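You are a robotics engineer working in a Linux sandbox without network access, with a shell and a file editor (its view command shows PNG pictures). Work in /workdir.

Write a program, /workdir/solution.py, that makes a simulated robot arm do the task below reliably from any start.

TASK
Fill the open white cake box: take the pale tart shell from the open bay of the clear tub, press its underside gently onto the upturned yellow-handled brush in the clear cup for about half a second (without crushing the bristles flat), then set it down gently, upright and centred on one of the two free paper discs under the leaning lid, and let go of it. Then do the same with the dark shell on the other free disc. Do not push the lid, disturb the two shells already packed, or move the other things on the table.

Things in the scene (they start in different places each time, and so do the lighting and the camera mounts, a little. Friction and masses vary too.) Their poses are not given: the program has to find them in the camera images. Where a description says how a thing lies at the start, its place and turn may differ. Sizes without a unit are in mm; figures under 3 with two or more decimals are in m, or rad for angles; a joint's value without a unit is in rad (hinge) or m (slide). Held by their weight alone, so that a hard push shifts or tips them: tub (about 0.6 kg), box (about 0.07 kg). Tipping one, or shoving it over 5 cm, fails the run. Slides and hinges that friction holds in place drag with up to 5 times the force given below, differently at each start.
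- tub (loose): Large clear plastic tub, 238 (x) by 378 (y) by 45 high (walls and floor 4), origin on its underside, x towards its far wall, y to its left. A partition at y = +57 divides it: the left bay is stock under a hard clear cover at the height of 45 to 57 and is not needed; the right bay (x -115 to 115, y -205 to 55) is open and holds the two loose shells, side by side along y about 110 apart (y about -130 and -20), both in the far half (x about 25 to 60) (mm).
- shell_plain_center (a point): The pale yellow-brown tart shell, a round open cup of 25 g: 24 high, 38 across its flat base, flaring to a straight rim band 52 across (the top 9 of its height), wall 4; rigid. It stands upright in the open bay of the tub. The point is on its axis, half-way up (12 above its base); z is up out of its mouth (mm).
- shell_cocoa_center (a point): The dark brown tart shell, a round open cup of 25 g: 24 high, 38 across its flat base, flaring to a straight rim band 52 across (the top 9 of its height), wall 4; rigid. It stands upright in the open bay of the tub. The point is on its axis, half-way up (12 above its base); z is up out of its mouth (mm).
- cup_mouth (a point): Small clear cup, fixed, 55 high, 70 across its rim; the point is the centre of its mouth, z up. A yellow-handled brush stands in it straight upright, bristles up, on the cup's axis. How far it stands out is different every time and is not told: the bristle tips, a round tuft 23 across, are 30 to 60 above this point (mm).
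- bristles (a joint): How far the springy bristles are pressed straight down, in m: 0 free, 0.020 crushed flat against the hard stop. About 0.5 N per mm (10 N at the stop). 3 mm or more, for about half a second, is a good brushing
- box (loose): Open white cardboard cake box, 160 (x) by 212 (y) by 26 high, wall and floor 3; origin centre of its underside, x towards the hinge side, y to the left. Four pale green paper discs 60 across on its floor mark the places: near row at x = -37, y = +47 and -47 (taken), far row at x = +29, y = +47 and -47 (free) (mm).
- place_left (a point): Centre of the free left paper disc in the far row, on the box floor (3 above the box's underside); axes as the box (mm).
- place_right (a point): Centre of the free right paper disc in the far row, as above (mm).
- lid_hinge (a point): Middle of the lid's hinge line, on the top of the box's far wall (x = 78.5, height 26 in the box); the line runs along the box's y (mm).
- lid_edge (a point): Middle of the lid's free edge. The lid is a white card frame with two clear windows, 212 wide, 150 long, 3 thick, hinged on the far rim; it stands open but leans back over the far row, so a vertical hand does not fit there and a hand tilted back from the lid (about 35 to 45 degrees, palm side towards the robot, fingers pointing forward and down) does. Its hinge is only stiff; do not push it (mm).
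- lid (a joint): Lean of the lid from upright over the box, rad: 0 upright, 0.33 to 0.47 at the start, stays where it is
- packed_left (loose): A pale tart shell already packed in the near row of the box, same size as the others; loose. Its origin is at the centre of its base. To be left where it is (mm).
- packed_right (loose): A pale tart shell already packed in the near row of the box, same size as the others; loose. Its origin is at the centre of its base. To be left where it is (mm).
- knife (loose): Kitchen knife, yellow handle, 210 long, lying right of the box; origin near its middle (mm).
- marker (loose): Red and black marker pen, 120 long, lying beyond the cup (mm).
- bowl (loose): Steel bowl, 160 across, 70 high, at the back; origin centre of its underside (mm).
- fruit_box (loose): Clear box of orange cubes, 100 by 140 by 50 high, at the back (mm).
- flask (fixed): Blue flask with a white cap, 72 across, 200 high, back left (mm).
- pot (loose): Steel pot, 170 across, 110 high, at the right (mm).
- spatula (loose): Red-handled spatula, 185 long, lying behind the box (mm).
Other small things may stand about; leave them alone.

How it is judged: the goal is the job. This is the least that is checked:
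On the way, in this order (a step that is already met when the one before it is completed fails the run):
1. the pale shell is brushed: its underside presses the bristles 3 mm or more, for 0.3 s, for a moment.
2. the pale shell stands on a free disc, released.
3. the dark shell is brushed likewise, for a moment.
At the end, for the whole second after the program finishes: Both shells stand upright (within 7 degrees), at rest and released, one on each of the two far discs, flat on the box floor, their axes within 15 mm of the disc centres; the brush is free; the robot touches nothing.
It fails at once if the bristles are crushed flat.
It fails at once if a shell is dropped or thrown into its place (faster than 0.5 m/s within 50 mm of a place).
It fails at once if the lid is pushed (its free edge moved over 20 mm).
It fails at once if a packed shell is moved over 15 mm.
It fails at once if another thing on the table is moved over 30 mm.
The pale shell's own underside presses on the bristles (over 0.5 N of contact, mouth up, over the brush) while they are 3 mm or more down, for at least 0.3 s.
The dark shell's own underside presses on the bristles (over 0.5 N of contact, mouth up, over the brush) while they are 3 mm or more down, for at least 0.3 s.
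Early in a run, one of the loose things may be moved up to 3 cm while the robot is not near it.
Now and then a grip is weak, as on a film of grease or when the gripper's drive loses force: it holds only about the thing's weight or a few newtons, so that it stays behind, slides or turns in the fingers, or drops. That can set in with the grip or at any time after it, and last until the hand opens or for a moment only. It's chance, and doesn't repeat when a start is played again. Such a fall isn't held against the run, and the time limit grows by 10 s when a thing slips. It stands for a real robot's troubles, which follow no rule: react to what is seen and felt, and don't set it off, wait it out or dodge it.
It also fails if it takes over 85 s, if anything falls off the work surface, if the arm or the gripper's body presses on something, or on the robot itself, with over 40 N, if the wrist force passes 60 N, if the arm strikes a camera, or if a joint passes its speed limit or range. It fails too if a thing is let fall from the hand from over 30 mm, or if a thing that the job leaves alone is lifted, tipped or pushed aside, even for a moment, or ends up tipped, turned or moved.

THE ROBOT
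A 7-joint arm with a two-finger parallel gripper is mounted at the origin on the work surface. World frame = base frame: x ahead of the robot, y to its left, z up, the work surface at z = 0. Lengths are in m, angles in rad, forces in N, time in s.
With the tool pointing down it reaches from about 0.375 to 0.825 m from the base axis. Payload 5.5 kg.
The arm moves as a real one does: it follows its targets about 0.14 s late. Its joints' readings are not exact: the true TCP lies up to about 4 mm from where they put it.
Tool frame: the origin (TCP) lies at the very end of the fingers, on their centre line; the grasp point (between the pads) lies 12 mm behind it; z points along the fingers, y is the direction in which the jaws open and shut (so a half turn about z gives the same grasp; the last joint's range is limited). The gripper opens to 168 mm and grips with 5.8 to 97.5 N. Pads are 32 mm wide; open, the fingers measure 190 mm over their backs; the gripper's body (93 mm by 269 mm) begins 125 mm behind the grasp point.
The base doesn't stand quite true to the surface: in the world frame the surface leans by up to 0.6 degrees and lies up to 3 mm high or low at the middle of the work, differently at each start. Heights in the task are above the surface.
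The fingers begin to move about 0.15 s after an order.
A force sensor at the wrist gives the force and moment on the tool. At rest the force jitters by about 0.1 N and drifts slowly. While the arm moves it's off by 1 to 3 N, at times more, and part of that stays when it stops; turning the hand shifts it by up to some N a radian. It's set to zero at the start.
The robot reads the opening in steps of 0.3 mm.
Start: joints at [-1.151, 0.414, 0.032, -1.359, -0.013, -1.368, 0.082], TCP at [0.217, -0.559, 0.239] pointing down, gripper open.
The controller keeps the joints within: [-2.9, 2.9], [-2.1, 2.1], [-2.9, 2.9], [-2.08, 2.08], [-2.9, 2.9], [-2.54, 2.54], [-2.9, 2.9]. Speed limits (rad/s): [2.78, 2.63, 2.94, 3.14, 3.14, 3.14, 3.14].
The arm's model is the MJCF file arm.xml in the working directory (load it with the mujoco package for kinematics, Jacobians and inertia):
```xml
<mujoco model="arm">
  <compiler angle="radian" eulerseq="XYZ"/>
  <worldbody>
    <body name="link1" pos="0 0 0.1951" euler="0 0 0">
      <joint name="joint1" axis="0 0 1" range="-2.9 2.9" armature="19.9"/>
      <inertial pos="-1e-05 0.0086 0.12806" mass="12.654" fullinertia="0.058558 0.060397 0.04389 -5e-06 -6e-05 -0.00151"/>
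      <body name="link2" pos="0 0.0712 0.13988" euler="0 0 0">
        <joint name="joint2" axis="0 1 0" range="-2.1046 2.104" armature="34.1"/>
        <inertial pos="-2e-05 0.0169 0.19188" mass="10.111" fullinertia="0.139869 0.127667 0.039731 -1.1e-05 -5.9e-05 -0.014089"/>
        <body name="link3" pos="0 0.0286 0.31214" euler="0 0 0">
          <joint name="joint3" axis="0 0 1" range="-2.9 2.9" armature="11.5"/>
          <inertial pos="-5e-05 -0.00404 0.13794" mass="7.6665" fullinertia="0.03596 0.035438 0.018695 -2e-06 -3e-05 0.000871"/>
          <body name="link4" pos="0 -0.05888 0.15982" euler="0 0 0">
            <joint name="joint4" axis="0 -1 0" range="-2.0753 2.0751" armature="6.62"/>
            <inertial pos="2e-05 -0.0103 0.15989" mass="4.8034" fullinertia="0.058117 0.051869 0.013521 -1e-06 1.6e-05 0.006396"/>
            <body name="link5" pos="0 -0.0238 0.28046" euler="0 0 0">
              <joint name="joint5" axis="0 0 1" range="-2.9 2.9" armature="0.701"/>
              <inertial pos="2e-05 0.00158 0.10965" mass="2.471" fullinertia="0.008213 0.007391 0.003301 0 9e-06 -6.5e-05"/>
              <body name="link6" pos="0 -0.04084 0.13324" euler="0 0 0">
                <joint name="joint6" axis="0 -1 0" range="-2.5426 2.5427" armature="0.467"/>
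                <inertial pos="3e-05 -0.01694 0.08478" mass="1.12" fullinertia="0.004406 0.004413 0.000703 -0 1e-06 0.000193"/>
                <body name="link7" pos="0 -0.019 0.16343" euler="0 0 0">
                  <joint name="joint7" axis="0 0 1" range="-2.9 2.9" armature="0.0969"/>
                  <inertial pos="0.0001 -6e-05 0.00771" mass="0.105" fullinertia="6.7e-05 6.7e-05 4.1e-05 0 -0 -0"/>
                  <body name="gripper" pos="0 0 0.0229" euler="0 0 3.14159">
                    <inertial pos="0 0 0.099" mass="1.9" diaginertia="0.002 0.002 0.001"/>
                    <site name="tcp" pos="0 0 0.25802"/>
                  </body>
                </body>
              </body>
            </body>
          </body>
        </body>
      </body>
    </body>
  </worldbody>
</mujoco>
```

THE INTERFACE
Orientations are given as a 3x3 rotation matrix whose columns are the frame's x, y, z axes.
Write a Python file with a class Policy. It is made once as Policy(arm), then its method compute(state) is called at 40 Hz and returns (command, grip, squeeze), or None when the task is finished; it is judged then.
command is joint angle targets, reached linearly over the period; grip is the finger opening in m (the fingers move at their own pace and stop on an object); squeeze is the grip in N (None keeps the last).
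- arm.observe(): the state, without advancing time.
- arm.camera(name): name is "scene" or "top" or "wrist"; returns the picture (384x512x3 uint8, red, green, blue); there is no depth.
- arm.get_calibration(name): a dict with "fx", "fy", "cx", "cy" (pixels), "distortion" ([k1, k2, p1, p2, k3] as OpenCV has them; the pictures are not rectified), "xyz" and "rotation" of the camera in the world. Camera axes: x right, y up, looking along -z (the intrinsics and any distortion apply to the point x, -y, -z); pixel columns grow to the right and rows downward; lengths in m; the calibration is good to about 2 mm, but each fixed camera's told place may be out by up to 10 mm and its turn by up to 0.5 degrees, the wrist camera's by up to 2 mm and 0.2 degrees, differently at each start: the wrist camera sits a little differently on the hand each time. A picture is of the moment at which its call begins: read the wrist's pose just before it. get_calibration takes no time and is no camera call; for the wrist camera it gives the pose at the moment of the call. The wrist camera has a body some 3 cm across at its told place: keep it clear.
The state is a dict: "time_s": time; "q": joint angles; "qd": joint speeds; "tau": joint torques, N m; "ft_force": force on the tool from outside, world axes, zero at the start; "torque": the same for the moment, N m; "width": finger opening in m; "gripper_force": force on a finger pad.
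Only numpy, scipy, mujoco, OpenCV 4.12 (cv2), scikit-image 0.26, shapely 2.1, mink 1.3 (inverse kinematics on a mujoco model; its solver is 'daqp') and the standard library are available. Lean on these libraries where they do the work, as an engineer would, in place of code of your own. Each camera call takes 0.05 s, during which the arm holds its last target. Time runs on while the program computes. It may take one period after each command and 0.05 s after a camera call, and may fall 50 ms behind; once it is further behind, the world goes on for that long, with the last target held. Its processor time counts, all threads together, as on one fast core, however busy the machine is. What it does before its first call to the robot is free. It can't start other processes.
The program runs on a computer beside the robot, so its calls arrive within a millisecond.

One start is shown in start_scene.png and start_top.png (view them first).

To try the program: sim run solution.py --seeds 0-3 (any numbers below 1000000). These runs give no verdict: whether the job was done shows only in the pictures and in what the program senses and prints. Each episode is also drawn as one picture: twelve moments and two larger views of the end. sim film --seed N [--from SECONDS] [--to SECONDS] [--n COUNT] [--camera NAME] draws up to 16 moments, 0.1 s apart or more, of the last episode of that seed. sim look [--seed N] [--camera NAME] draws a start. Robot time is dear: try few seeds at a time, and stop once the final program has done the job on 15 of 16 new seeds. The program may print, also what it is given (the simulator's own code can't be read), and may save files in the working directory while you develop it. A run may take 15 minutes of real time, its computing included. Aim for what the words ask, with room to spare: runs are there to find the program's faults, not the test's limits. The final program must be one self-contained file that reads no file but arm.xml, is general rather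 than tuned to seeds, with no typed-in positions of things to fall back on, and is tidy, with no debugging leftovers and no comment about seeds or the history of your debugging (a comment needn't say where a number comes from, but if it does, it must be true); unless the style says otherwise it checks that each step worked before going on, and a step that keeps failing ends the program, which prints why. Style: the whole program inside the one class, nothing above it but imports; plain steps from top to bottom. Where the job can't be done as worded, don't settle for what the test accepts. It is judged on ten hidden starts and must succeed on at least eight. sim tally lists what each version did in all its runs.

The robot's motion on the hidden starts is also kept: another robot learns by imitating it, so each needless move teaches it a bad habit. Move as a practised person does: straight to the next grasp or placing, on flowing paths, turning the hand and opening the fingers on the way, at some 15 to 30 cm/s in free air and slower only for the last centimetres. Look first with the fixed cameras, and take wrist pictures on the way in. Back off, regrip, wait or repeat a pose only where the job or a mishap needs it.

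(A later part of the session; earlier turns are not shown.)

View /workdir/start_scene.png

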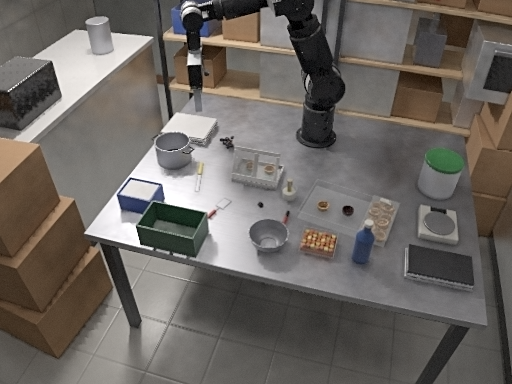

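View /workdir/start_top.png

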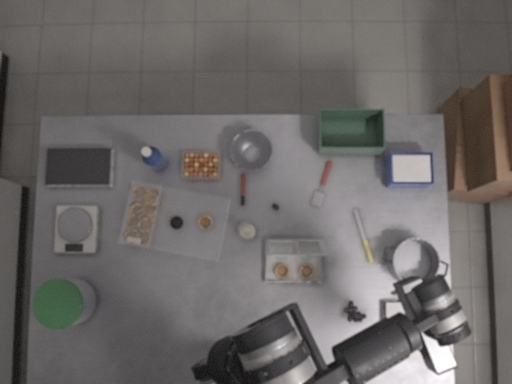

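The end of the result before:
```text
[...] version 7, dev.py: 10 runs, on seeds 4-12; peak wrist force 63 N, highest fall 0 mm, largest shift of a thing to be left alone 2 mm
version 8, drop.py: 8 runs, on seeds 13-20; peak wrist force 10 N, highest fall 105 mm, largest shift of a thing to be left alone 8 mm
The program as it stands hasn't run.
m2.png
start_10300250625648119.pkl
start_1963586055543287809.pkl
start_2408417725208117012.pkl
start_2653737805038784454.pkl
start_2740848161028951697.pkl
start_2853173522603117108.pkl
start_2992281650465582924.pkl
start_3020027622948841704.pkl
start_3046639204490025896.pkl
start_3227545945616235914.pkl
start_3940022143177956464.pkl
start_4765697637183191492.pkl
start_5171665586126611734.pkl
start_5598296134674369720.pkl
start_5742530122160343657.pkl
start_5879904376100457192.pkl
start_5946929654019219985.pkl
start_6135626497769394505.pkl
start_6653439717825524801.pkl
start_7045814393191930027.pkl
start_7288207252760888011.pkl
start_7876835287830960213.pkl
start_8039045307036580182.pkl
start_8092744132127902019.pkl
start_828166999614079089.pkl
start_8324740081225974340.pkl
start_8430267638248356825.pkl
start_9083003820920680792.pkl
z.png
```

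```bash
cd /workdir && cat -n solution.py | sed -n 800,950p; cat vis.py ev.py tr.py pics.py; ls d/log*
```

```text
   800	
   801	    def fit_circle(self, shot, name, mix, centre, height):
   802	        """Centre and relative size of the circle through the edge points found along spokes, or None."""
   803	        radius, rise, _, slope, _ = self.ROUND[name]
   804	        eye = shot[0]["xyz"]
   805	        lean = (centre - eye[:2]) / (eye[2] - height)
   806	        angles = np.arange(64) * np.pi / 32
   807	        spokes = np.column_stack([np.cos(angles), np.sin(angles)])
   808	        spokes = spokes[spokes @ lean > -slope]
   809	        outline = radius + (0.004 if rise else 0.0) * np.maximum(0, -spokes @ lean)     # a shell shows its rim band
   810	        terms, offsets, size = np.column_stack([spokes, outline]), np.arange(-10, 11) * 0.0004, 1.0
   811	        for _ in range(3):
   812	            colours, seen = self.sample(shot, centre + (size * outline[:, None] + offsets)[..., None] * spokes[:, None], height)
   813	            profile = cv2.GaussianBlur(colours @ np.array(mix), (7, 1), 1.5, borderType=cv2.BORDER_REPLICATE)
   814	            drop = -np.gradient(profile, axis=1)
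   815	            peak = np.maximum(drop - 0.6 * drop.max(1, keepdims=True), 0)
   816	            edge = peak @ offsets / (peak.sum(1) + 1e-9)
   817	            clear = seen.all(1) & (drop.max(1) > 0.3 * np.median(drop.max(1)))
   818	            trust = clear * 1.0
   819	            for _ in range(5):
   820	                change = np.linalg.solve(terms.T @ (terms * trust[:, None]) + np.diag([1e-3, 1e-3, 1e-5]), terms.T @ (trust * edge))
   821	                misfit = edge - terms @ change
   822	                trust = clear / (1 + (misfit / 0.0006) ** 2)
   823	            centre, size = centre + change[:2], size + change[2]
   824	        on_circle = spokes[clear & (np.abs(misfit) < 0.001)]
   825	        if len(on_circle) < max(20, 0.65 * seen.all(1).sum()) or np.linalg.norm(on_circle.mean(0)) > 0.72:
   826	            return None
   827	        return (centre, size) if abs(size - 1) < 0.12 else None
   828	
   829	    def marks(self, name):
   830	        """Where the round marks of a thing should be."""
   831	        return {side: self.disc(side) for side in self.free_discs} if name == "box" else {0.0: self.where[name]}
   832	
   833	    def faces(self, camera, point):
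   834	        column, row = self.project(camera, point)
   835	        offset = point - camera["xyz"]
   836	        return 0 < column < 512 and 0 < row < 265 and np.linalg.norm(offset[:2]) < -0.85 * offset[2]
   837	
   838	    def in_sight(self, names):
   839	        camera = self.arm.get_calibration("wrist")
   840	        return any(self.faces(camera, mark) for name in names for mark in self.marks(name).values())
   841	
   842	    def look(self, names):
   843	        """Takes a wrist picture and improves the places of the named things with it."""
   844	        self.last_look = self.clock
   845	        shot = self.wrist_shot()
   846	        if self.held:
   847	            self.watch_hold(shot)
   848	            self.mask_shell(shot, self.measured_pose()[:3])
   849	        for name in names:
   850	            reach = 0.04 if name == "box" or self.views[name] else 0.055
   851	            found = {side: self.find_round(shot, name, mark, reach)
   852	                     for side, mark in self.marks(name).items() if self.faces(shot[0], mark)}
   853	            found = {side: circle for side, circle in found.items() if circle}
   854	            if len(found) == 2:
   855	                left, right = found[self.LEFT][0], found[self.RIGHT][0]
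   856	                if abs(np.linalg.norm(left - right) - 0.094) > 0.006:
   857	                    continue
   858	                self.box_heading += (self.heading_of(left, right) - self.box_heading) * (0.7 if self.views[name] else 1.0)
   859	            for side, (point, size) in found.items():
   860	                shift = np.array([*self.rotation(self.box_heading) @ (0, side), 0])
   861	                self.views[name].append((shot[0]["xyz"] - shift - [0, 0, self.ROUND[name][1]], point - shift, size))
   862	                self.triangulate(name)
   863	                self.note("seen", (name, point, size))
   864	        if self.tub_floor is None and self.views["pale"] and self.views["dark"]:
   865	            # Two shells that are out of place together show that the tub is.
   866	            shifts = [self.where[name][:2] - self.surveyed[name] for name in ("pale", "dark", "brush")]
   867	            together = np.linalg.norm(shifts[0] - shifts[1]) < 0.01
   868	            self.tub = self.surveyed["tub"] + (np.mean(shifts[:2], 0) if together else shifts[2])
   869	
   870	    def note(self, what, value):
   871	        pass
   872	
   873	    def triangulate(self, name):
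   874	        """Joins the lines of sight to a thing and its apparent sizes, forgetting old views if it has moved.
   875	
   876	        Views count less the further the camera has moved since, as the arm's own error changes.
   877	        """
   878	        views, (height, doubt) = self.views[name], self.height[name]
   879	        while views:
   880	            eyes, points, sizes = (np.array(column) for column in zip(*views))
   881	            rays, moved = points - eyes, np.linalg.norm(eyes - eyes[-1], axis=1)
   882	            slopes = rays[:, :2] / rays[:, 2:]
   883	            rows = np.tile(np.eye(3), (len(views), 1, 1))
   884	            rows[:, :2, 2] = -slopes
   885	            values = np.column_stack([points[:, :2] - slopes * points[:, 2:], eyes[:, 2] + rays[:, 2] / sizes])
   886	            across = 0.0005 + 0.012 * moved
   887	            errors = np.column_stack([across, across, self.ROUND[name][4] * -rays[:, 2] * (1 + (slopes ** 2).sum(1)) + 0.02 * moved])
   888	            point = np.linalg.lstsq(np.vstack([*(rows / errors[..., None]), [0, 0, 1 / doubt]]),
   889	                                    np.r_[(values / errors).ravel(), height / doubt], rcond=None)[0]
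   890	            if len(views) == 1 or np.all(np.linalg.norm((rows @ point - values)[:, :2], axis=1) < 3.5 * across):
   891	                level = np.clip(point[2], height - 2.5 * doubt, height + 2.5 * doubt)
   892	                self.where[name] = point + (level - point[2]) * np.array([*slopes[-1], 1.0])
   893	                return
   894	            views.pop(0)
   895	
   896	    def floor_at(self, place):
   897	        """Height of what a shell stands on: the tub's floor, the box's floor or the surface between them."""
   898	        box, tub_floor = self.where["box"], self.where["dark"][2] if self.tub_floor is None else self.tub_floor
   899	        if np.all(np.abs((place - self.tub) @ self.rotation(self.tub_heading) + (0, 0.075)) < (0.115, 0.13)):
   900	            return tub_floor
   901	        if np.all(np.abs((place - box[:2]) @ self.rotation(self.box_heading) + (0.029, 0)) < (0.08, 0.106)):
   902	            return box[2]
   903	        return np.interp(place[1], (box[1], self.tub[1]), (box[2] - 0.003, tub_floor - 0.004))
   904	
   905	    def search(self, shell, last):
   906	        """Looks for a lost shell: on the brush, round the place where it was lost, then from above."""
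   907	        shot = self.wrist_shot()
   908	        turn = self.rotation(self.tub_heading)
   909	        self.mask_out(shot, np.array([(*(self.tub + turn @ (x, y)), z) for x in (-0.115, 0.115) for y in (0.06, 0.17) for z in (0.01, 0.05)]))
   910	        for side in (self.LEFT, self.RIGHT):
   911	            self.mask_shell(shot, self.disc(side) - [*self.rotation(self.box_heading) @ (0.066, 0), 0])
   912	        for near, reach in ((self.where["brush"], 0.015), (np.array([*last[:2], self.floor_at(last[:2])]), 0.25)):
   913	            found = self.find_round(shot, shell, near, reach)
   914	            if found and abs(found[1] - 1) < 0.06:
   915	                on_brush = near is self.where["brush"]
   916	                self.expect(shell, found[0][:2], near[2] if on_brush else self.floor_at(found[0][:2]), 0.001)
   917	                return True
   918	        colours = self.plan_view(self.shot("top"))
   919	        new = self.shell_blobs(shell, colours) - np.maximum(self.shell_blobs(shell, self.first_plan), 0)
   920	        tcp = self.measured_tool()[0]
   921	        clear_of_arm = ~self.within(tcp, self.goal[3], (-0.25, 0), (0.3, 0.3)) & (np.linalg.norm(self.PLAN, axis=-1) > 0.36)
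   922	        place, score = self.best(new * clear_of_arm)
   923	        if score > 0.06:
   924	            self.expect(shell, place, self.floor_at(place), 0.001)
   925	        return score > 0.06
from kin import *
import cv2
def proj(c,P):
    X=(P-c['xyz'])@c['rotation'];x=X[...,0]/-X[...,2];y=X[...,1]/X[...,2];f=1+c['distortion'][0]*(x*x+y*y)
    return np.stack([c['cx']+c['fx']*x*f,c['cy']+c['fy']*y*f],-1)
def ortho(c,im,z,xr=(0.2,0.9),yr=(-0.5,0.62),s=0.002):
    Y,X=np.meshgrid(np.arange(yr[1],yr[0],-s),np.arange(xr[1],xr[0],-s))
    uv=proj(c,np.stack([X,Y,np.full_like(X,z)],-1)).astype('f')
    return cv2.remap(im,uv[...,0],uv[...,1],cv2.INTER_CUBIC)
def starts(): return [pickle.load(open(f,'rb')) for f in sorted(glob.glob('d/start_*'))]
def tile(ims,n):
    ims=list(ims)
    while len(ims)%n: ims.append(np.zeros_like(ims[0]))
    return np.vstack([np.hstack(ims[i:i+n]) for i in range(0,len(ims),n)])
from replay import *
import sys
np.set_printoptions(precision=1)
L=load(sys.argv[1]);t0,t1=float(sys.argv[2]),float(sys.argv[3])
E=[e for e in L['ev'] if t0<=e[0]<=t1]
for i,(t,w,v) in enumerate(E):
    if w=='held' and v is None and i+1<len(E) and E[i+1][1]=='held' and E[i+1][2] is not None:continue
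    print('%.2f'%t,w,v if w!='travel' else ([(x[:3]*1e3).round() for x in v[0]],v[1:]))
from replay import *
import sys
L=load(sys.argv[1]);t0,t1,k=float(sys.argv[2]),float(sys.argv[3]),int(sys.argv[4])
for st,q,g,pl,h in L['st'][::k]:
  if t0<=st['time_s']<=t1:
    p.state=st;print('%.2f'%st['time_s'],(pl[:3]*1e3).round(1),(p.measured_pose()[:3]*1e3).round(1),st['ft_force'].round(1),st['torque'].round(2),'%.4f %.1f'%(st['width'],st['gripper_force']),q.round(2))
from vis import *
import sys
L=pickle.load(open('d/log_%s.pkl'%sys.argv[1],'rb'))
a,b=(float(x) for x in sys.argv[2:4]) if len(sys.argv)>2 else (0,99)
ims=[]
for i,(n,st,c,im) in enumerate(L['pics']):
    if n!='wrist' or not a<=st['time_s']<=b:continue
    im=im[:272].copy();cv2.putText(im,'%d t=%.2f'%(i,st['time_s']),(5,15),0,.5,(255,255,0))
    for t,j,nm,f,w,k in L['notes']:
        if j==i:
            P=f[0]+[0,0,.022*(nm in('pale','dark'))];cv2.drawMarker(im,tuple(proj(c,P).round().astype(int).tolist()),(255,0,0),0,8)
    ims.append(im)
cv2.imwrite('d/m.png',tile(ims,4)[...,::-1])
d/log_02019.pkl
d/log_17012.pkl
d/log_17108.pkl
d/log_24801.pkl
d/log_25896.pkl
d/log_35914.pkl
d/log_41704.pkl
d/log_51697.pkl
d/log_56464.pkl
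d/log_56825.pkl
d/log_57192.pkl
d/log_60213.pkl
d/log_74340.pkl
d/log_79089.pkl
d/log_80182.pkl
d/log_80792.pkl
d/log_82924.pkl
d/log_84454.pkl
d/log_87809.pkl
d/log_88011.pkl
d/log_91492.pkl
```

```bash
cd /workdir && cat replay.py; python - <<'E'
import pickle,glob,numpy as np
np.set_printoptions(precision=1,suppress=True)
for f in sorted(glob.glob('d/log_*'),key=lambda f:__import__('os').path.getmtime(f)):
    L=pickle.load(open(f,'rb'))
    print(f[6:11],[(round(t,1),w,np.array(v).round(1).tolist()) for t,w,v in L.get('ev',[]) if w in('push','floor')])
E
```

```text
from vis import *
import solution
class A:
    def set(s,pic): s.n,s.st,s.c,s.im=pic
    def get_calibration(s,n):return s.c
    def camera(s,n):return s.im
    def observe(s):return s.st
a=A();p=solution.Policy(a)
def load(k):return pickle.load(open('d/log_%s.pkl'%k,'rb'))
87809 []
57192 []
56464 []
02019 []
25896 [(8.4, 'push', [3.9, 85.1, 92.0]), (12.0, 'floor', [4.8, 5.4]), (20.2, 'push', [4.9, 80.0, 91.4]), (23.5, 'floor', [2.3, 5.1])]
91492 [(8.3, 'push', [4.2, 89.1, 100.4]), (12.7, 'floor', [-2.2, -0.3]), (19.3, 'push', [4.2, 90.7, 96.9]), (22.7, 'floor', [-1.6, -1.8])]
35914 [(8.0, 'push', [4.0, 97.1, 105.5]), (11.8, 'floor', [3.1, 3.9]), (20.6, 'push', [3.9, 96.0, 104.5]), (23.8, 'floor', [1.7, 3.3])]
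17012 [(9.0, 'push', [3.9, 104.6, 114.5]), (13.3, 'floor', [-2.2, 2.6]), (21.0, 'push', [4.0, 106.7, 110.4]), (23.9, 'floor', [-0.9, -1.3])]
82924 [(7.8, 'push', [4.2, 100.8, 111.8]), (12.5, 'floor', [-2.5, 2.9]), (20.0, 'push', [3.9, 100.7, 108.5]), (23.0, 'floor', [0.8, -2.1])]
80792 [(8.1, 'push', [3.0, 89.1, 99.5]), (12.2, 'floor', [2.2, 3.5]), (20.0, 'push', [3.7, 90.1, 94.0]), (23.3, 'floor', [0.6, 2.7])]
74340 [(8.7, 'push', [3.6, 102.9, 114.1]), (13.2, 'floor', [1.2, 2.3]), (20.9, 'push', [3.9, 102.5, 109.5]), (25.1, 'floor', [-0.4, 1.4])]
79089 [(8.3, 'push', [3.4, 88.6, 98.6]), (12.6, 'floor', [-3.7, -1.5]), (20.9, 'push', [3.9, 89.1, 93.8]), (24.4, 'floor', [-5.5, -3.5])]
84454 [(8.2, 'push', [3.3, 101.7, 112.4]), (12.7, 'floor', [1.3, 5.1]), (20.9, 'push', [3.7, 104.1, 107.5]), (24.1, 'floor', [2.4, 1.8])]
60213 [(9.0, 'push', [4.1, 89.8, 98.7]), (13.4, 'floor', [-0.4, 0.3]), (21.8, 'push', [4.0, 90.5, 95.3])]
80182 [(7.8, 'push', [3.5, 92.6, 103.1]), (12.4, 'floor', [0.7, 3.2]), (20.1, 'push', [3.2, 87.1, 98.4]), (23.1, 'floor', [2.5, 1.1])]
24801 [(8.7, 'push', [3.8, 86.3, 96.7]), (13.3, 'floor', [4.1, 6.5])]
51697 [(8.2, 'push', [3.8, 88.8, 93.9]), (14.0, 'floor', [-10.4, -0.6]), (26.5, 'push', [4.0, 88.7, 94.5]), (28.8, 'floor', [-1.8, -10.4])]
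56825 [(16.2, 'push', [3.7, 96.4, 104.0]), (20.6, 'floor', [1.1, 3.9]), (28.1, 'push', [3.8, 97.6, 102.4]), (31.6, 'floor', [1.2, 1.8])]
88011 [(8.0, 'push', [4.2, 100.1, 109.9]), (11.9, 'floor', [-0.8, 1.6]), (24.0, 'push', [3.9, 100.9, 106.5]), (26.8, 'floor', [-0.2, -1.0])]
17108 [(8.4, 'push', [-0.8, 93.1, 104.2]), (21.3, 'push', [3.9, 97.5, 104.2]), (25.7, 'floor', [1.3, 3.3]), (37.9, 'push', [4.5, 92.3, 103.9]), (41.4, 'floor', [1.8, 1.6])]
41704 [(7.6, 'push', [3.8, 78.2, 89.4]), (12.7, 'floor', [-0.2, 4.9]), (19.8, 'push', [3.5, 86.0, 85.3]), (33.3, 'floor', [1.6, 5.0])]
```

```bash
cd /workdir && python tr.py 51697 11.5 15.3 2 | cut -c1-130; python ev.py 80182 10 24; python ev.py 41704 15 34 | grep -v None
```

```text
11.52 [ 581.7 -387.8    3. ] [ 583.3 -387.     4.4] [-0.5 -0.3 -0.1] [-0.16  0.96  0.01] 0.0507 6.0 [-0.29  1.09 -0.99 -1.46  1.49
11.57 [ 581.7 -387.8    2.8] [ 583.1 -387.2    4. ] [-0.6 -0.1 -0. ] [-0.15  0.96  0.01] 0.0507 6.0 [-0.29  1.09 -0.99 -1.46  1.5 
11.62 [ 581.7 -387.8    2.5] [ 582.7 -387.4    3.6] [-0.7 -0.2 -0.3] [-0.16  0.98  0.02] 0.0507 6.0 [-0.29  1.09 -0.99 -1.46  1.5 
11.67 [ 581.7 -387.8    2.3] [ 582.3 -387.5    3.3] [-0.9 -0.2 -0.1] [-0.15  0.98  0.02] 0.0507 6.0 [-0.29  1.09 -0.99 -1.46  1.5 
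11.72 [ 581.7 -387.8    2. ] [ 582.1 -387.6    2.9] [-0.8 -0.5 -0.2] [-0.14  0.98  0.02] 0.0507 6.0 [-0.29  1.09 -0.99 -1.46  1.5 
11.77 [ 581.7 -387.8    1.8] [ 582.  -387.7    2.6] [-0.7 -0.3 -0.1] [-0.16  0.99  0.01] 0.0507 6.0 [-0.29  1.09 -0.99 -1.46  1.5 
11.82 [ 581.7 -387.8    1.5] [ 581.9 -387.8    2.4] [-0.6 -0.2 -0.3] [-0.15  0.98  0.01] 0.0507 6.0 [-0.29  1.09 -0.99 -1.46  1.5 
11.87 [ 581.7 -387.8    1.3] [ 581.8 -387.8    2.1] [-0.6 -0.3 -0.2] [-0.15  0.98  0.02] 0.0507 6.0 [-0.29  1.09 -0.99 -1.46  1.5 
11.92 [ 581.7 -387.8    1. ] [ 581.8 -387.8    1.8] [-0.8 -0.2 -0.3] [-0.15  0.98  0.01] 0.0507 6.0 [-0.29  1.09 -0.99 -1.46  1.5 
11.97 [ 581.7 -387.8    0.8] [ 581.8 -387.8    1.6] [-0.8 -0.2 -0.1] [-0.15  0.97  0.02] 0.0507 6.0 [-0.29  1.09 -0.99 -1.46  1.5 
12.02 [ 581.7 -387.8    0.5] [ 581.7 -387.8    1.3] [-0.9 -0.3 -0.1] [-0.15  0.98  0.02] 0.0507 6.0 [-0.29  1.09 -0.99 -1.46  1.5 
12.07 [ 581.7 -387.8    0.3] [ 581.7 -387.8    1.1] [-0.9 -0.  -0.3] [-0.16  0.98  0.02] 0.0507 6.0 [-0.29  1.09 -0.99 -1.46  1.5 
12.12 [ 581.7 -387.8    0. ] [ 581.7 -387.8    0.8] [-0.8 -0.2 -0.2] [-0.15  0.97  0.02] 0.0507 6.0 [-0.29  1.1  -0.99 -1.46  1.5 
12.17 [ 581.7 -387.8   -0.2] [ 581.7 -387.8    0.5] [-0.9 -0.4 -0.3] [-0.15  0.97  0.01] 0.0507 6.0 [-0.29  1.1  -0.99 -1.46  1.5 
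12.22 [ 581.7 -387.8   -0.5] [ 581.7 -387.8    0.3] [-0.9 -0.4  0.1] [-0.16  0.97  0.01] 0.0507 6.0 [-0.29  1.1  -0.99 -1.46  1.5 
12.27 [ 581.7 -387.8   -0.7] [ 581.7 -387.8    0. ] [-0.7 -0.3 -0.2] [-0.16  0.97  0.02] 0.0507 6.0 [-0.29  1.1  -0.99 -1.46  1.5 
12.32 [ 581.7 -387.8   -1. ] [ 581.7 -387.8   -0.2] [-0.9 -0.2  0. ] [-0.15  0.97  0.03] 0.0507 6.0 [-0.29  1.1  -0.99 -1.46  1.5 
12.37 [ 581.7 -387.8   -1.2] [ 581.7 -387.8   -0.5] [-0.8 -0.2 -0. ] [-0.15  0.96  0.02] 0.0507 6.0 [-0.29  1.1  -0.99 -1.46  1.5 
12.42 [ 581.7 -387.8   -1.5] [ 581.7 -387.8   -0.7] [-0.8 -0.3 -0.1] [-0.16  0.97  0.02] 0.0507 6.0 [-0.29  1.1  -0.99 -1.46  1.5 
12.47 [ 581.7 -387.8   -1.7] [ 581.7 -387.8   -1. ] [-0.7 -0.2 -0.1] [-0.16  0.97  0.01] 0.0507 6.0 [-0.29  1.1  -0.99 -1.46  1.5 
12.52 [ 581.7 -387.8   -2. ] [ 581.7 -387.8   -1.2] [-0.8 -0.3 -0.2] [-0.14  0.98  0.03] 0.0507 6.0 [-0.29  1.1  -0.99 -1.46  1.5 
12.57 [ 581.7 -387.8   -2.2] [ 581.7 -387.8   -1.5] [-0.7 -0.5  0.7] [-0.18  0.88 -0.01] 0.0507 6.0 [-0.29  1.1  -0.99 -1.46  1.5 
12.62 [ 581.7 -387.8   -2.5] [ 581.7 -387.8   -1.7] [-0.8 -0.2  0.7] [-0.13  0.89  0.02] 0.0507 6.0 [-0.29  1.1  -0.99 -1.46  1.5 
12.67 [ 581.7 -387.8   -2.7] [ 581.7 -387.8   -1.9] [-0.8 -0.2  0.6] [-0.13  0.89  0.01] 0.0507 6.0 [-0.29  1.1  -0.99 -1.46  1.5 
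12.72 [ 581.7 -387.8   -3. ] [ 581.7 -387.8   -2.2] [-0.7 -0.3  0.6] [-0.13  0.89  0.02] 0.0507 6.0 [-0.29  1.1  -0.99 -1.46  1.5 
12.77 [ 581.7 -387.8   -3.2] [ 581.7 -387.8   -2.4] [-0.8 -0.3  0.6] [-0.13  0.89  0.01] 0.0507 6.0 [-0.29  1.1  -0.99 -1.46  1.5 
12.82 [ 581.7 -387.8   -3.5] [ 581.7 -387.8   -2.7] [-0.6 -0.2  0.5] [-0.15  0.89  0.02] 0.0507 6.0 [-0.29  1.1  -0.99 -1.46  1.5 
12.87 [ 581.7 -387.8   -3.7] [ 581.7 -387.8   -3. ] [-0.7 -0.3  0.5] [-0.15  0.88  0.02] 0.0507 6.0 [-0.29  1.1  -0.99 -1.46  1.5 
12.92 [ 581.7 -387.8   -4. ] [ 581.7 -387.8   -3.2] [-0.8 -0.4  0.6] [-0.15  0.9   0.01] 0.0507 6.0 [-0.29  1.1  -0.99 -1.47  1.5 
12.97 [ 581.7 -387.8   -4.2] [ 581.7 -387.8   -3.5] [-0.7 -0.5  0.5] [-0.14  0.89  0.01] 0.0507 6.0 [-0.29  1.1  -0.99 -1.47  1.5 
13.02 [ 581.7 -387.8   -4.5] [ 581.7 -387.8   -3.7] [-0.7 -0.4  0.6] [-0.16  0.88  0.01] 0.0507 6.0 [-0.29  1.1  -0.99 -1.47  1.5 
13.07 [ 581.7 -387.8   -4.7] [ 581.7 -387.8   -4. ] [-0.8 -0.3  0.7] [-0.14  0.9   0.  ] 0.0507 6.0 [-0.29  1.1  -0.98 -1.47  1.5 
13.12 [ 581.7 -387.8   -5. ] [ 581.7 -387.8   -4.2] [-1.  -0.4  0.8] [-0.15  0.89  0.01] 0.0507 6.0 [-0.29  1.1  -0.98 -1.47  1.5 
13.17 [ 581.7 -387.8   -5.2] [ 581.7 -387.8   -4.5] [-0.7 -0.3  0.8] [-0.15  0.89  0.02] 0.0507 6.0 [-0.29  1.1  -0.98 -1.47  1.51
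13.22 [ 581.7 -387.8   -5.5] [ 581.7 -387.8   -4.7] [-0.7 -0.3  0.8] [-0.13  0.89  0.02] 0.0507 6.0 [-0.29  1.1  -0.98 -1.47  1.51
13.27 [ 581.7 -387.8   -5.7] [ 581.7 -387.8   -5. ] [-0.8 -0.4  0.7] [-0.14  0.89  0.01] 0.0507 6.0 [-0.29  1.1  -0.98 -1.47  1.51
13.32 [ 581.7 -387.8   -6. ] [ 581.7 -387.8   -5.2] [-0.8 -0.5  0.7] [-0.13  0.89  0.01] 0.0507 6.0 [-0.29  1.1  -0.98 -1.47  1.51
13.37 [ 581.7 -387.8   -6.2] [ 581.7 -387.8   -5.5] [-0.9 -0.3  0.6] [-0.14  0.89  0.01] 0.0507 6.0 [-0.29  1.1  -0.98 -1.47  1.51
13.42 [ 581.7 -387.8   -6.5] [ 581.7 -387.8   -5.7] [-0.7 -0.2  0.7] [-0.13  0.88  0.02] 0.0507 6.0 [-0.29  1.1  -0.98 -1.47  1.51
13.47 [ 581.7 -387.8   -6.7] [ 581.7 -387.8   -6. ] [-0.9 -0.3  0.6] [-0.13  0.89  0.02] 0.0507 6.0 [-0.29  1.1  -0.98 -1.47  1.51
13.52 [ 581.7 -387.8   -7. ] [ 581.7 -387.8   -6.2] [-0.8 -0.2  0.5] [-0.13  0.9   0.01] 0.0507 6.0 [-0.29  1.1  -0.98 -1.47  1.51
13.57 [ 581.7 -387.8   -7.2] [ 581.7 -387.8   -6.5] [-1.  -0.3  0.4] [-0.12  0.9   0.03] 0.0507 6.0 [-0.29  1.1  -0.98 -1.47  1.51
13.62 [ 581.7 -387.8   -7.5] [ 581.7 -387.8   -6.7] [-0.9 -0.3  0.6] [-0.13  0.89  0.02] 0.0507 6.0 [-0.29  1.1  -0.98 -1.47  1.51
13.67 [ 581.7 -387.8   -7.7] [ 581.7 -387.8   -7. ] [-1.  -0.   0.5] [-0.13  0.88  0.02] 0.0507 6.0 [-0.29  1.1  -0.98 -1.47  1.51
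13.72 [ 581.7 -387.8   -8. ] [ 581.7 -387.8   -7.2] [-0.9 -0.1  0.3] [-0.12  0.88  0.02] 0.0507 6.0 [-0.29  1.1  -0.98 -1.47  1.51
13.77 [ 581.7 -387.8   -8.2] [ 581.7 -387.8   -7.5] [-1.  -0.3  0.5] [-0.13  0.89  0.02] 0.0507 6.0 [-0.29  1.11 -0.98 -1.47  1.51
13.82 [ 581.7 -387.8   -8.5] [ 581.7 -387.8   -7.7] [-0.8 -0.3  0.6] [-0.11  0.9   0.02] 0.0507 6.0 [-0.29  1.11 -0.98 -1.47  1.51
13.87 [ 581.7 -387.8   -8.7] [ 581.7 -387.8   -8. ] [-1.  -0.2  0.6] [-0.12  0.89  0.03] 0.0507 6.0 [-0.29  1.11 -0.98 -1.47  1.51
13.92 [ 581.7 -387.8   -9. ] [ 581.7 -387.8   -8.2] [-1.1 -0.1  0.5] [-0.12  0.89  0.04] 0.0507 6.0 [-0.29  1.11 -0.98 -1.47  1.51
13.97 [ 581.7 -387.8   -8.2] [ 581.7 -387.8   -8.5] [-1.2 -0.1  2.4] [-0.02  0.73  0.03] 0.0507 7.0 [-0.29  1.11 -0.98 -1.47  1.51
14.02 [ 581.7 -387.8   -8.2] [ 581.8 -387.8   -8.6] [-1.1 -0.2  4.5] [0.08 0.5  0.04] 0.0507 8.0 [-0.29  1.11 -0.98 -1.47  1.51 -1
14.07 [ 581.7 -387.8   -8.2] [ 581.8 -387.8   -8.6] [-0.9 -0.2  4.3] [0.09 0.49 0.04] 0.0507 8.1 [-0.29  1.11 -0.98 -1.47  1.51 -1
14.12 [ 581.7 -387.8   -8.2] [ 581.8 -387.8   -8.6] [-0.8 -0.1  4.5] [0.08 0.47 0.04] 0.0507 8.1 [-0.29  1.11 -0.98 -1.47  1.51 -1
14.17 [ 581.7 -387.8   -8.2] [ 581.8 -387.9   -8.6] [-0.3 -2.2  4.7] [-0.32  0.34 -0.18] 0.0553 2.4 [-0.29  1.11 -0.98 -1.47  1.51
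14.22 [ 581.7 -387.8   -8.1] [ 581.8 -387.9   -8.6] [-0.4 -1.8  5. ] [-0.23  0.31 -0.16] 0.0625 2.6 [-0.29  1.11 -0.98 -1.47  1.51
14.27 [ 581.6 -387.8   -7.9] [ 581.8 -387.9   -8.6] [-0.5 -1.7  5.2] [-0.25  0.29 -0.16] 0.0654 2.6 [-0.29  1.1  -0.98 -1.47  1.51
14.32 [ 581.3 -387.9   -7. ] [ 581.8 -387.9   -8.6] [-0.4 -1.9  5.2] [-0.26  0.28 -0.17] 0.0664 2.6 [-0.29  1.1  -0.98 -1.47  1.51
14.37 [ 580.9 -387.9   -5.3] [ 581.8 -387.9   -8.6] [-0.6 -1.9  5.3] [-0.25  0.28 -0.18] 0.0667 2.6 [-0.29  1.1  -0.98 -1.47  1.51
14.42 [ 580.1 -388.1   -2.7] [ 581.8 -387.9   -8.6] [-0.5 -1.9  5.2] [-0.26  0.28 -0.18] 0.0670 2.7 [-0.29  1.1  -0.99 -1.47  1.5 
14.47 [ 579.2 -388.2    0.8] [ 581.8 -387.9   -8.6] [-0.6 -1.9  5.2] [-0.27  0.29 -0.17] 0.0670 2.6 [-0.29  1.09 -0.99 -1.47  1.5 
14.52 [ 578.  -388.4    4.9] [ 581.6 -387.8   -8.5] [ 0.7 -0.4  1.6] [-0.1   0.49 -0.07] 0.0670 0.9 [-0.29  1.09 -0.99 -1.47  1.49
14.57 [ 575.3 -388.8   13.9] [ 580.5 -387.9   -7.6] [-0.7 -1.  -1.5] [-0.21  0.99 -0.01] 0.0670 0.0 [-0.29  1.08 -1.   -1.47  1.48
14.67 [ 573.4 -389.1   19. ] [ 577.3 -388.2    0.1] [-0.6  0.2  0.1] [-0.12  0.97  0.03] 0.0670 0.0 [-0.29  1.07 -1.01 -1.47  1.48
14.72 [ 570.9 -389.5   24.6] [ 576.  -389.4    5.6] [-0.3 -0.7 -0.5] [-0.15  0.93  0.02] 0.0670 0.0 [-0.29  1.06 -1.01 -1.47  1.47
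14.77 [ 567.9 -390.    30.9] [ 574.2 -390.4   11.5] [-0.5 -0.9 -0.6] [-0.17  0.95 -0.01] 0.0670 0.0 [-0.29  1.05 -1.02 -1.47  1.46
14.82 [ 564.5 -390.5   37.6] [ 572.3 -391.    17.6] [-0.2 -0.3  0. ] [-0.16  0.92  0.01] 0.0670 0.0 [-0.29  1.05 -1.03 -1.47  1.45
14.87 [ 560.9 -391.1   44.6] [ 570.  -391.4   24. ] [-0.2 -0.6 -0.1] [-0.15  0.92  0.  ] 0.0670 0.0 [-0.29  1.03 -1.04 -1.47  1.44
14.97 [ 553.5 -392.3   58.7] [ 563.8 -391.5   37.6] [-0.5 -0.1  0.4] [-0.08  0.97  0.05] 0.0670 0.0 [-0.29  1.02 -1.05 -1.47  1.43
15.02 [ 549.8 -392.9   65.8] [ 560.8 -392.1   44.7] [-0.3 -0.3  0.4] [-0.19  0.93 -0.01] 0.0670 0.0 [-0.29  1.01 -1.06 -1.47  1.42
15.07 [ 546.  -393.2   72.8] [ 557.6 -392.2   51.6] [ 0.1 -0.7 -0.1] [-0.16  0.94  0.03] 0.0670 0.0 [-0.29  1.   -1.06 -1.47  1.41
15.12 [ 542.4 -392.2   79.3] [ 554.2 -392.1   58.6] [ 0.1  0.  -0. ] [-0.14  0.95  0.02] 0.0670 0.0 [-0.29  0.99 -1.07 -1.48  1.41
15.17 [ 539.  -388.9   84.8] [ 550.7 -392.2   65.7] [-0.6  0.4  0.1] [-0.14  0.92  0.02] 0.0670 0.0 [-0.28  0.98 -1.08 -1.49  1.4 
15.22 [ 533.1 -374.    91.9] [ 547.  -392.5   72.7] [ 0.1 -0.4  0.4] [-0.15  0.87  0.01] 0.0670 0.0 [-0.25  0.96 -1.1  -1.52  1.4 
10.07 held [ 1.  -1.7 -2.4]
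12.43 floor (np.float64(0.6807272822419355), np.float64(3.19520939309903))
13.50 placed [-0.7 -0.4  0.2]
13.50 travel ([], (18.0, 18.0))
17.07 held [ 0.1 -1.7 -0.5]
17.52 travel ([], (18.0, 18.0))
17.55 held [ 0.3 -1.7 -1.6]
17.90 held [ 0.1 -1.8 -0.8]
18.23 held [ 0.1 -1.7 -0.6]
20.05 push (np.float64(3.222885203517611), np.float64(87.14969616146462), np.float64(98.35826397966711))
20.40 travel ([array([ 492., -108.,  117.])], (18.0, 18.0))
20.43 held [ 0.7 -1.6  5.1]
20.77 held [ 0.5 -1.7  5.4]
21.10 held [ 0.5 -1.7  5.9]
21.43 held [ 0.5 -1.7  5.4]
21.77 held [ 0.6 -1.8  4.8]
23.10 floor (np.float64(2.4878119204340323), np.float64(1.0633977012061147))
17.32 held [ 0.8 -0.7 -2.7]
17.77 travel ([], (18.0, 18.0))
17.80 held [ 0.9 -0.7 -2.9]
18.15 held [ 0.6 -0.7 -2.2]
18.48 held [ 0.5 -0.7 -2.1]
19.80 push (np.float64(3.530615264345309), np.float64(86.0445864031186), np.float64(85.3147358263026))
20.07 travel ([array([ 495., -126.,  123.])], (np.float64(17.778801384518406), np.float64(17.778801384518406)))
20.10 held [ 2.2 -0.7 -8.1]
20.43 held [ 2.  -0.7 -9.9]
20.77 held [  2.1  -0.7 -10.7]
21.10 held [  2.1  -0.8 -10.4]
21.27 travel ([], (np.float64(15.550254995693809), np.float64(15.550254995693809)))
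26.45 travel ([], (18.0, 18.0))
28.32 held [ 0.8 -0.6 -2.6]
28.77 travel ([], (np.float64(17.836187059279634), np.float64(17.836187059279634)))
28.80 held [ 0.7 -0.6 -2.5]
29.15 held [ 0.6 -0.7 -2.2]
29.48 held [ 0.6 -0.7 -2.1]
29.80 held [ 0.7 -0.6 -2.4]
30.15 held [ 0.6 -0.7 -2.2]
30.48 held [ 0.7 -0.6 -2.5]
30.80 held [ 0.9 -0.6 -2.9]
33.33 floor (np.float64(1.6237365677130906), np.float64(5.043321364378905))
```

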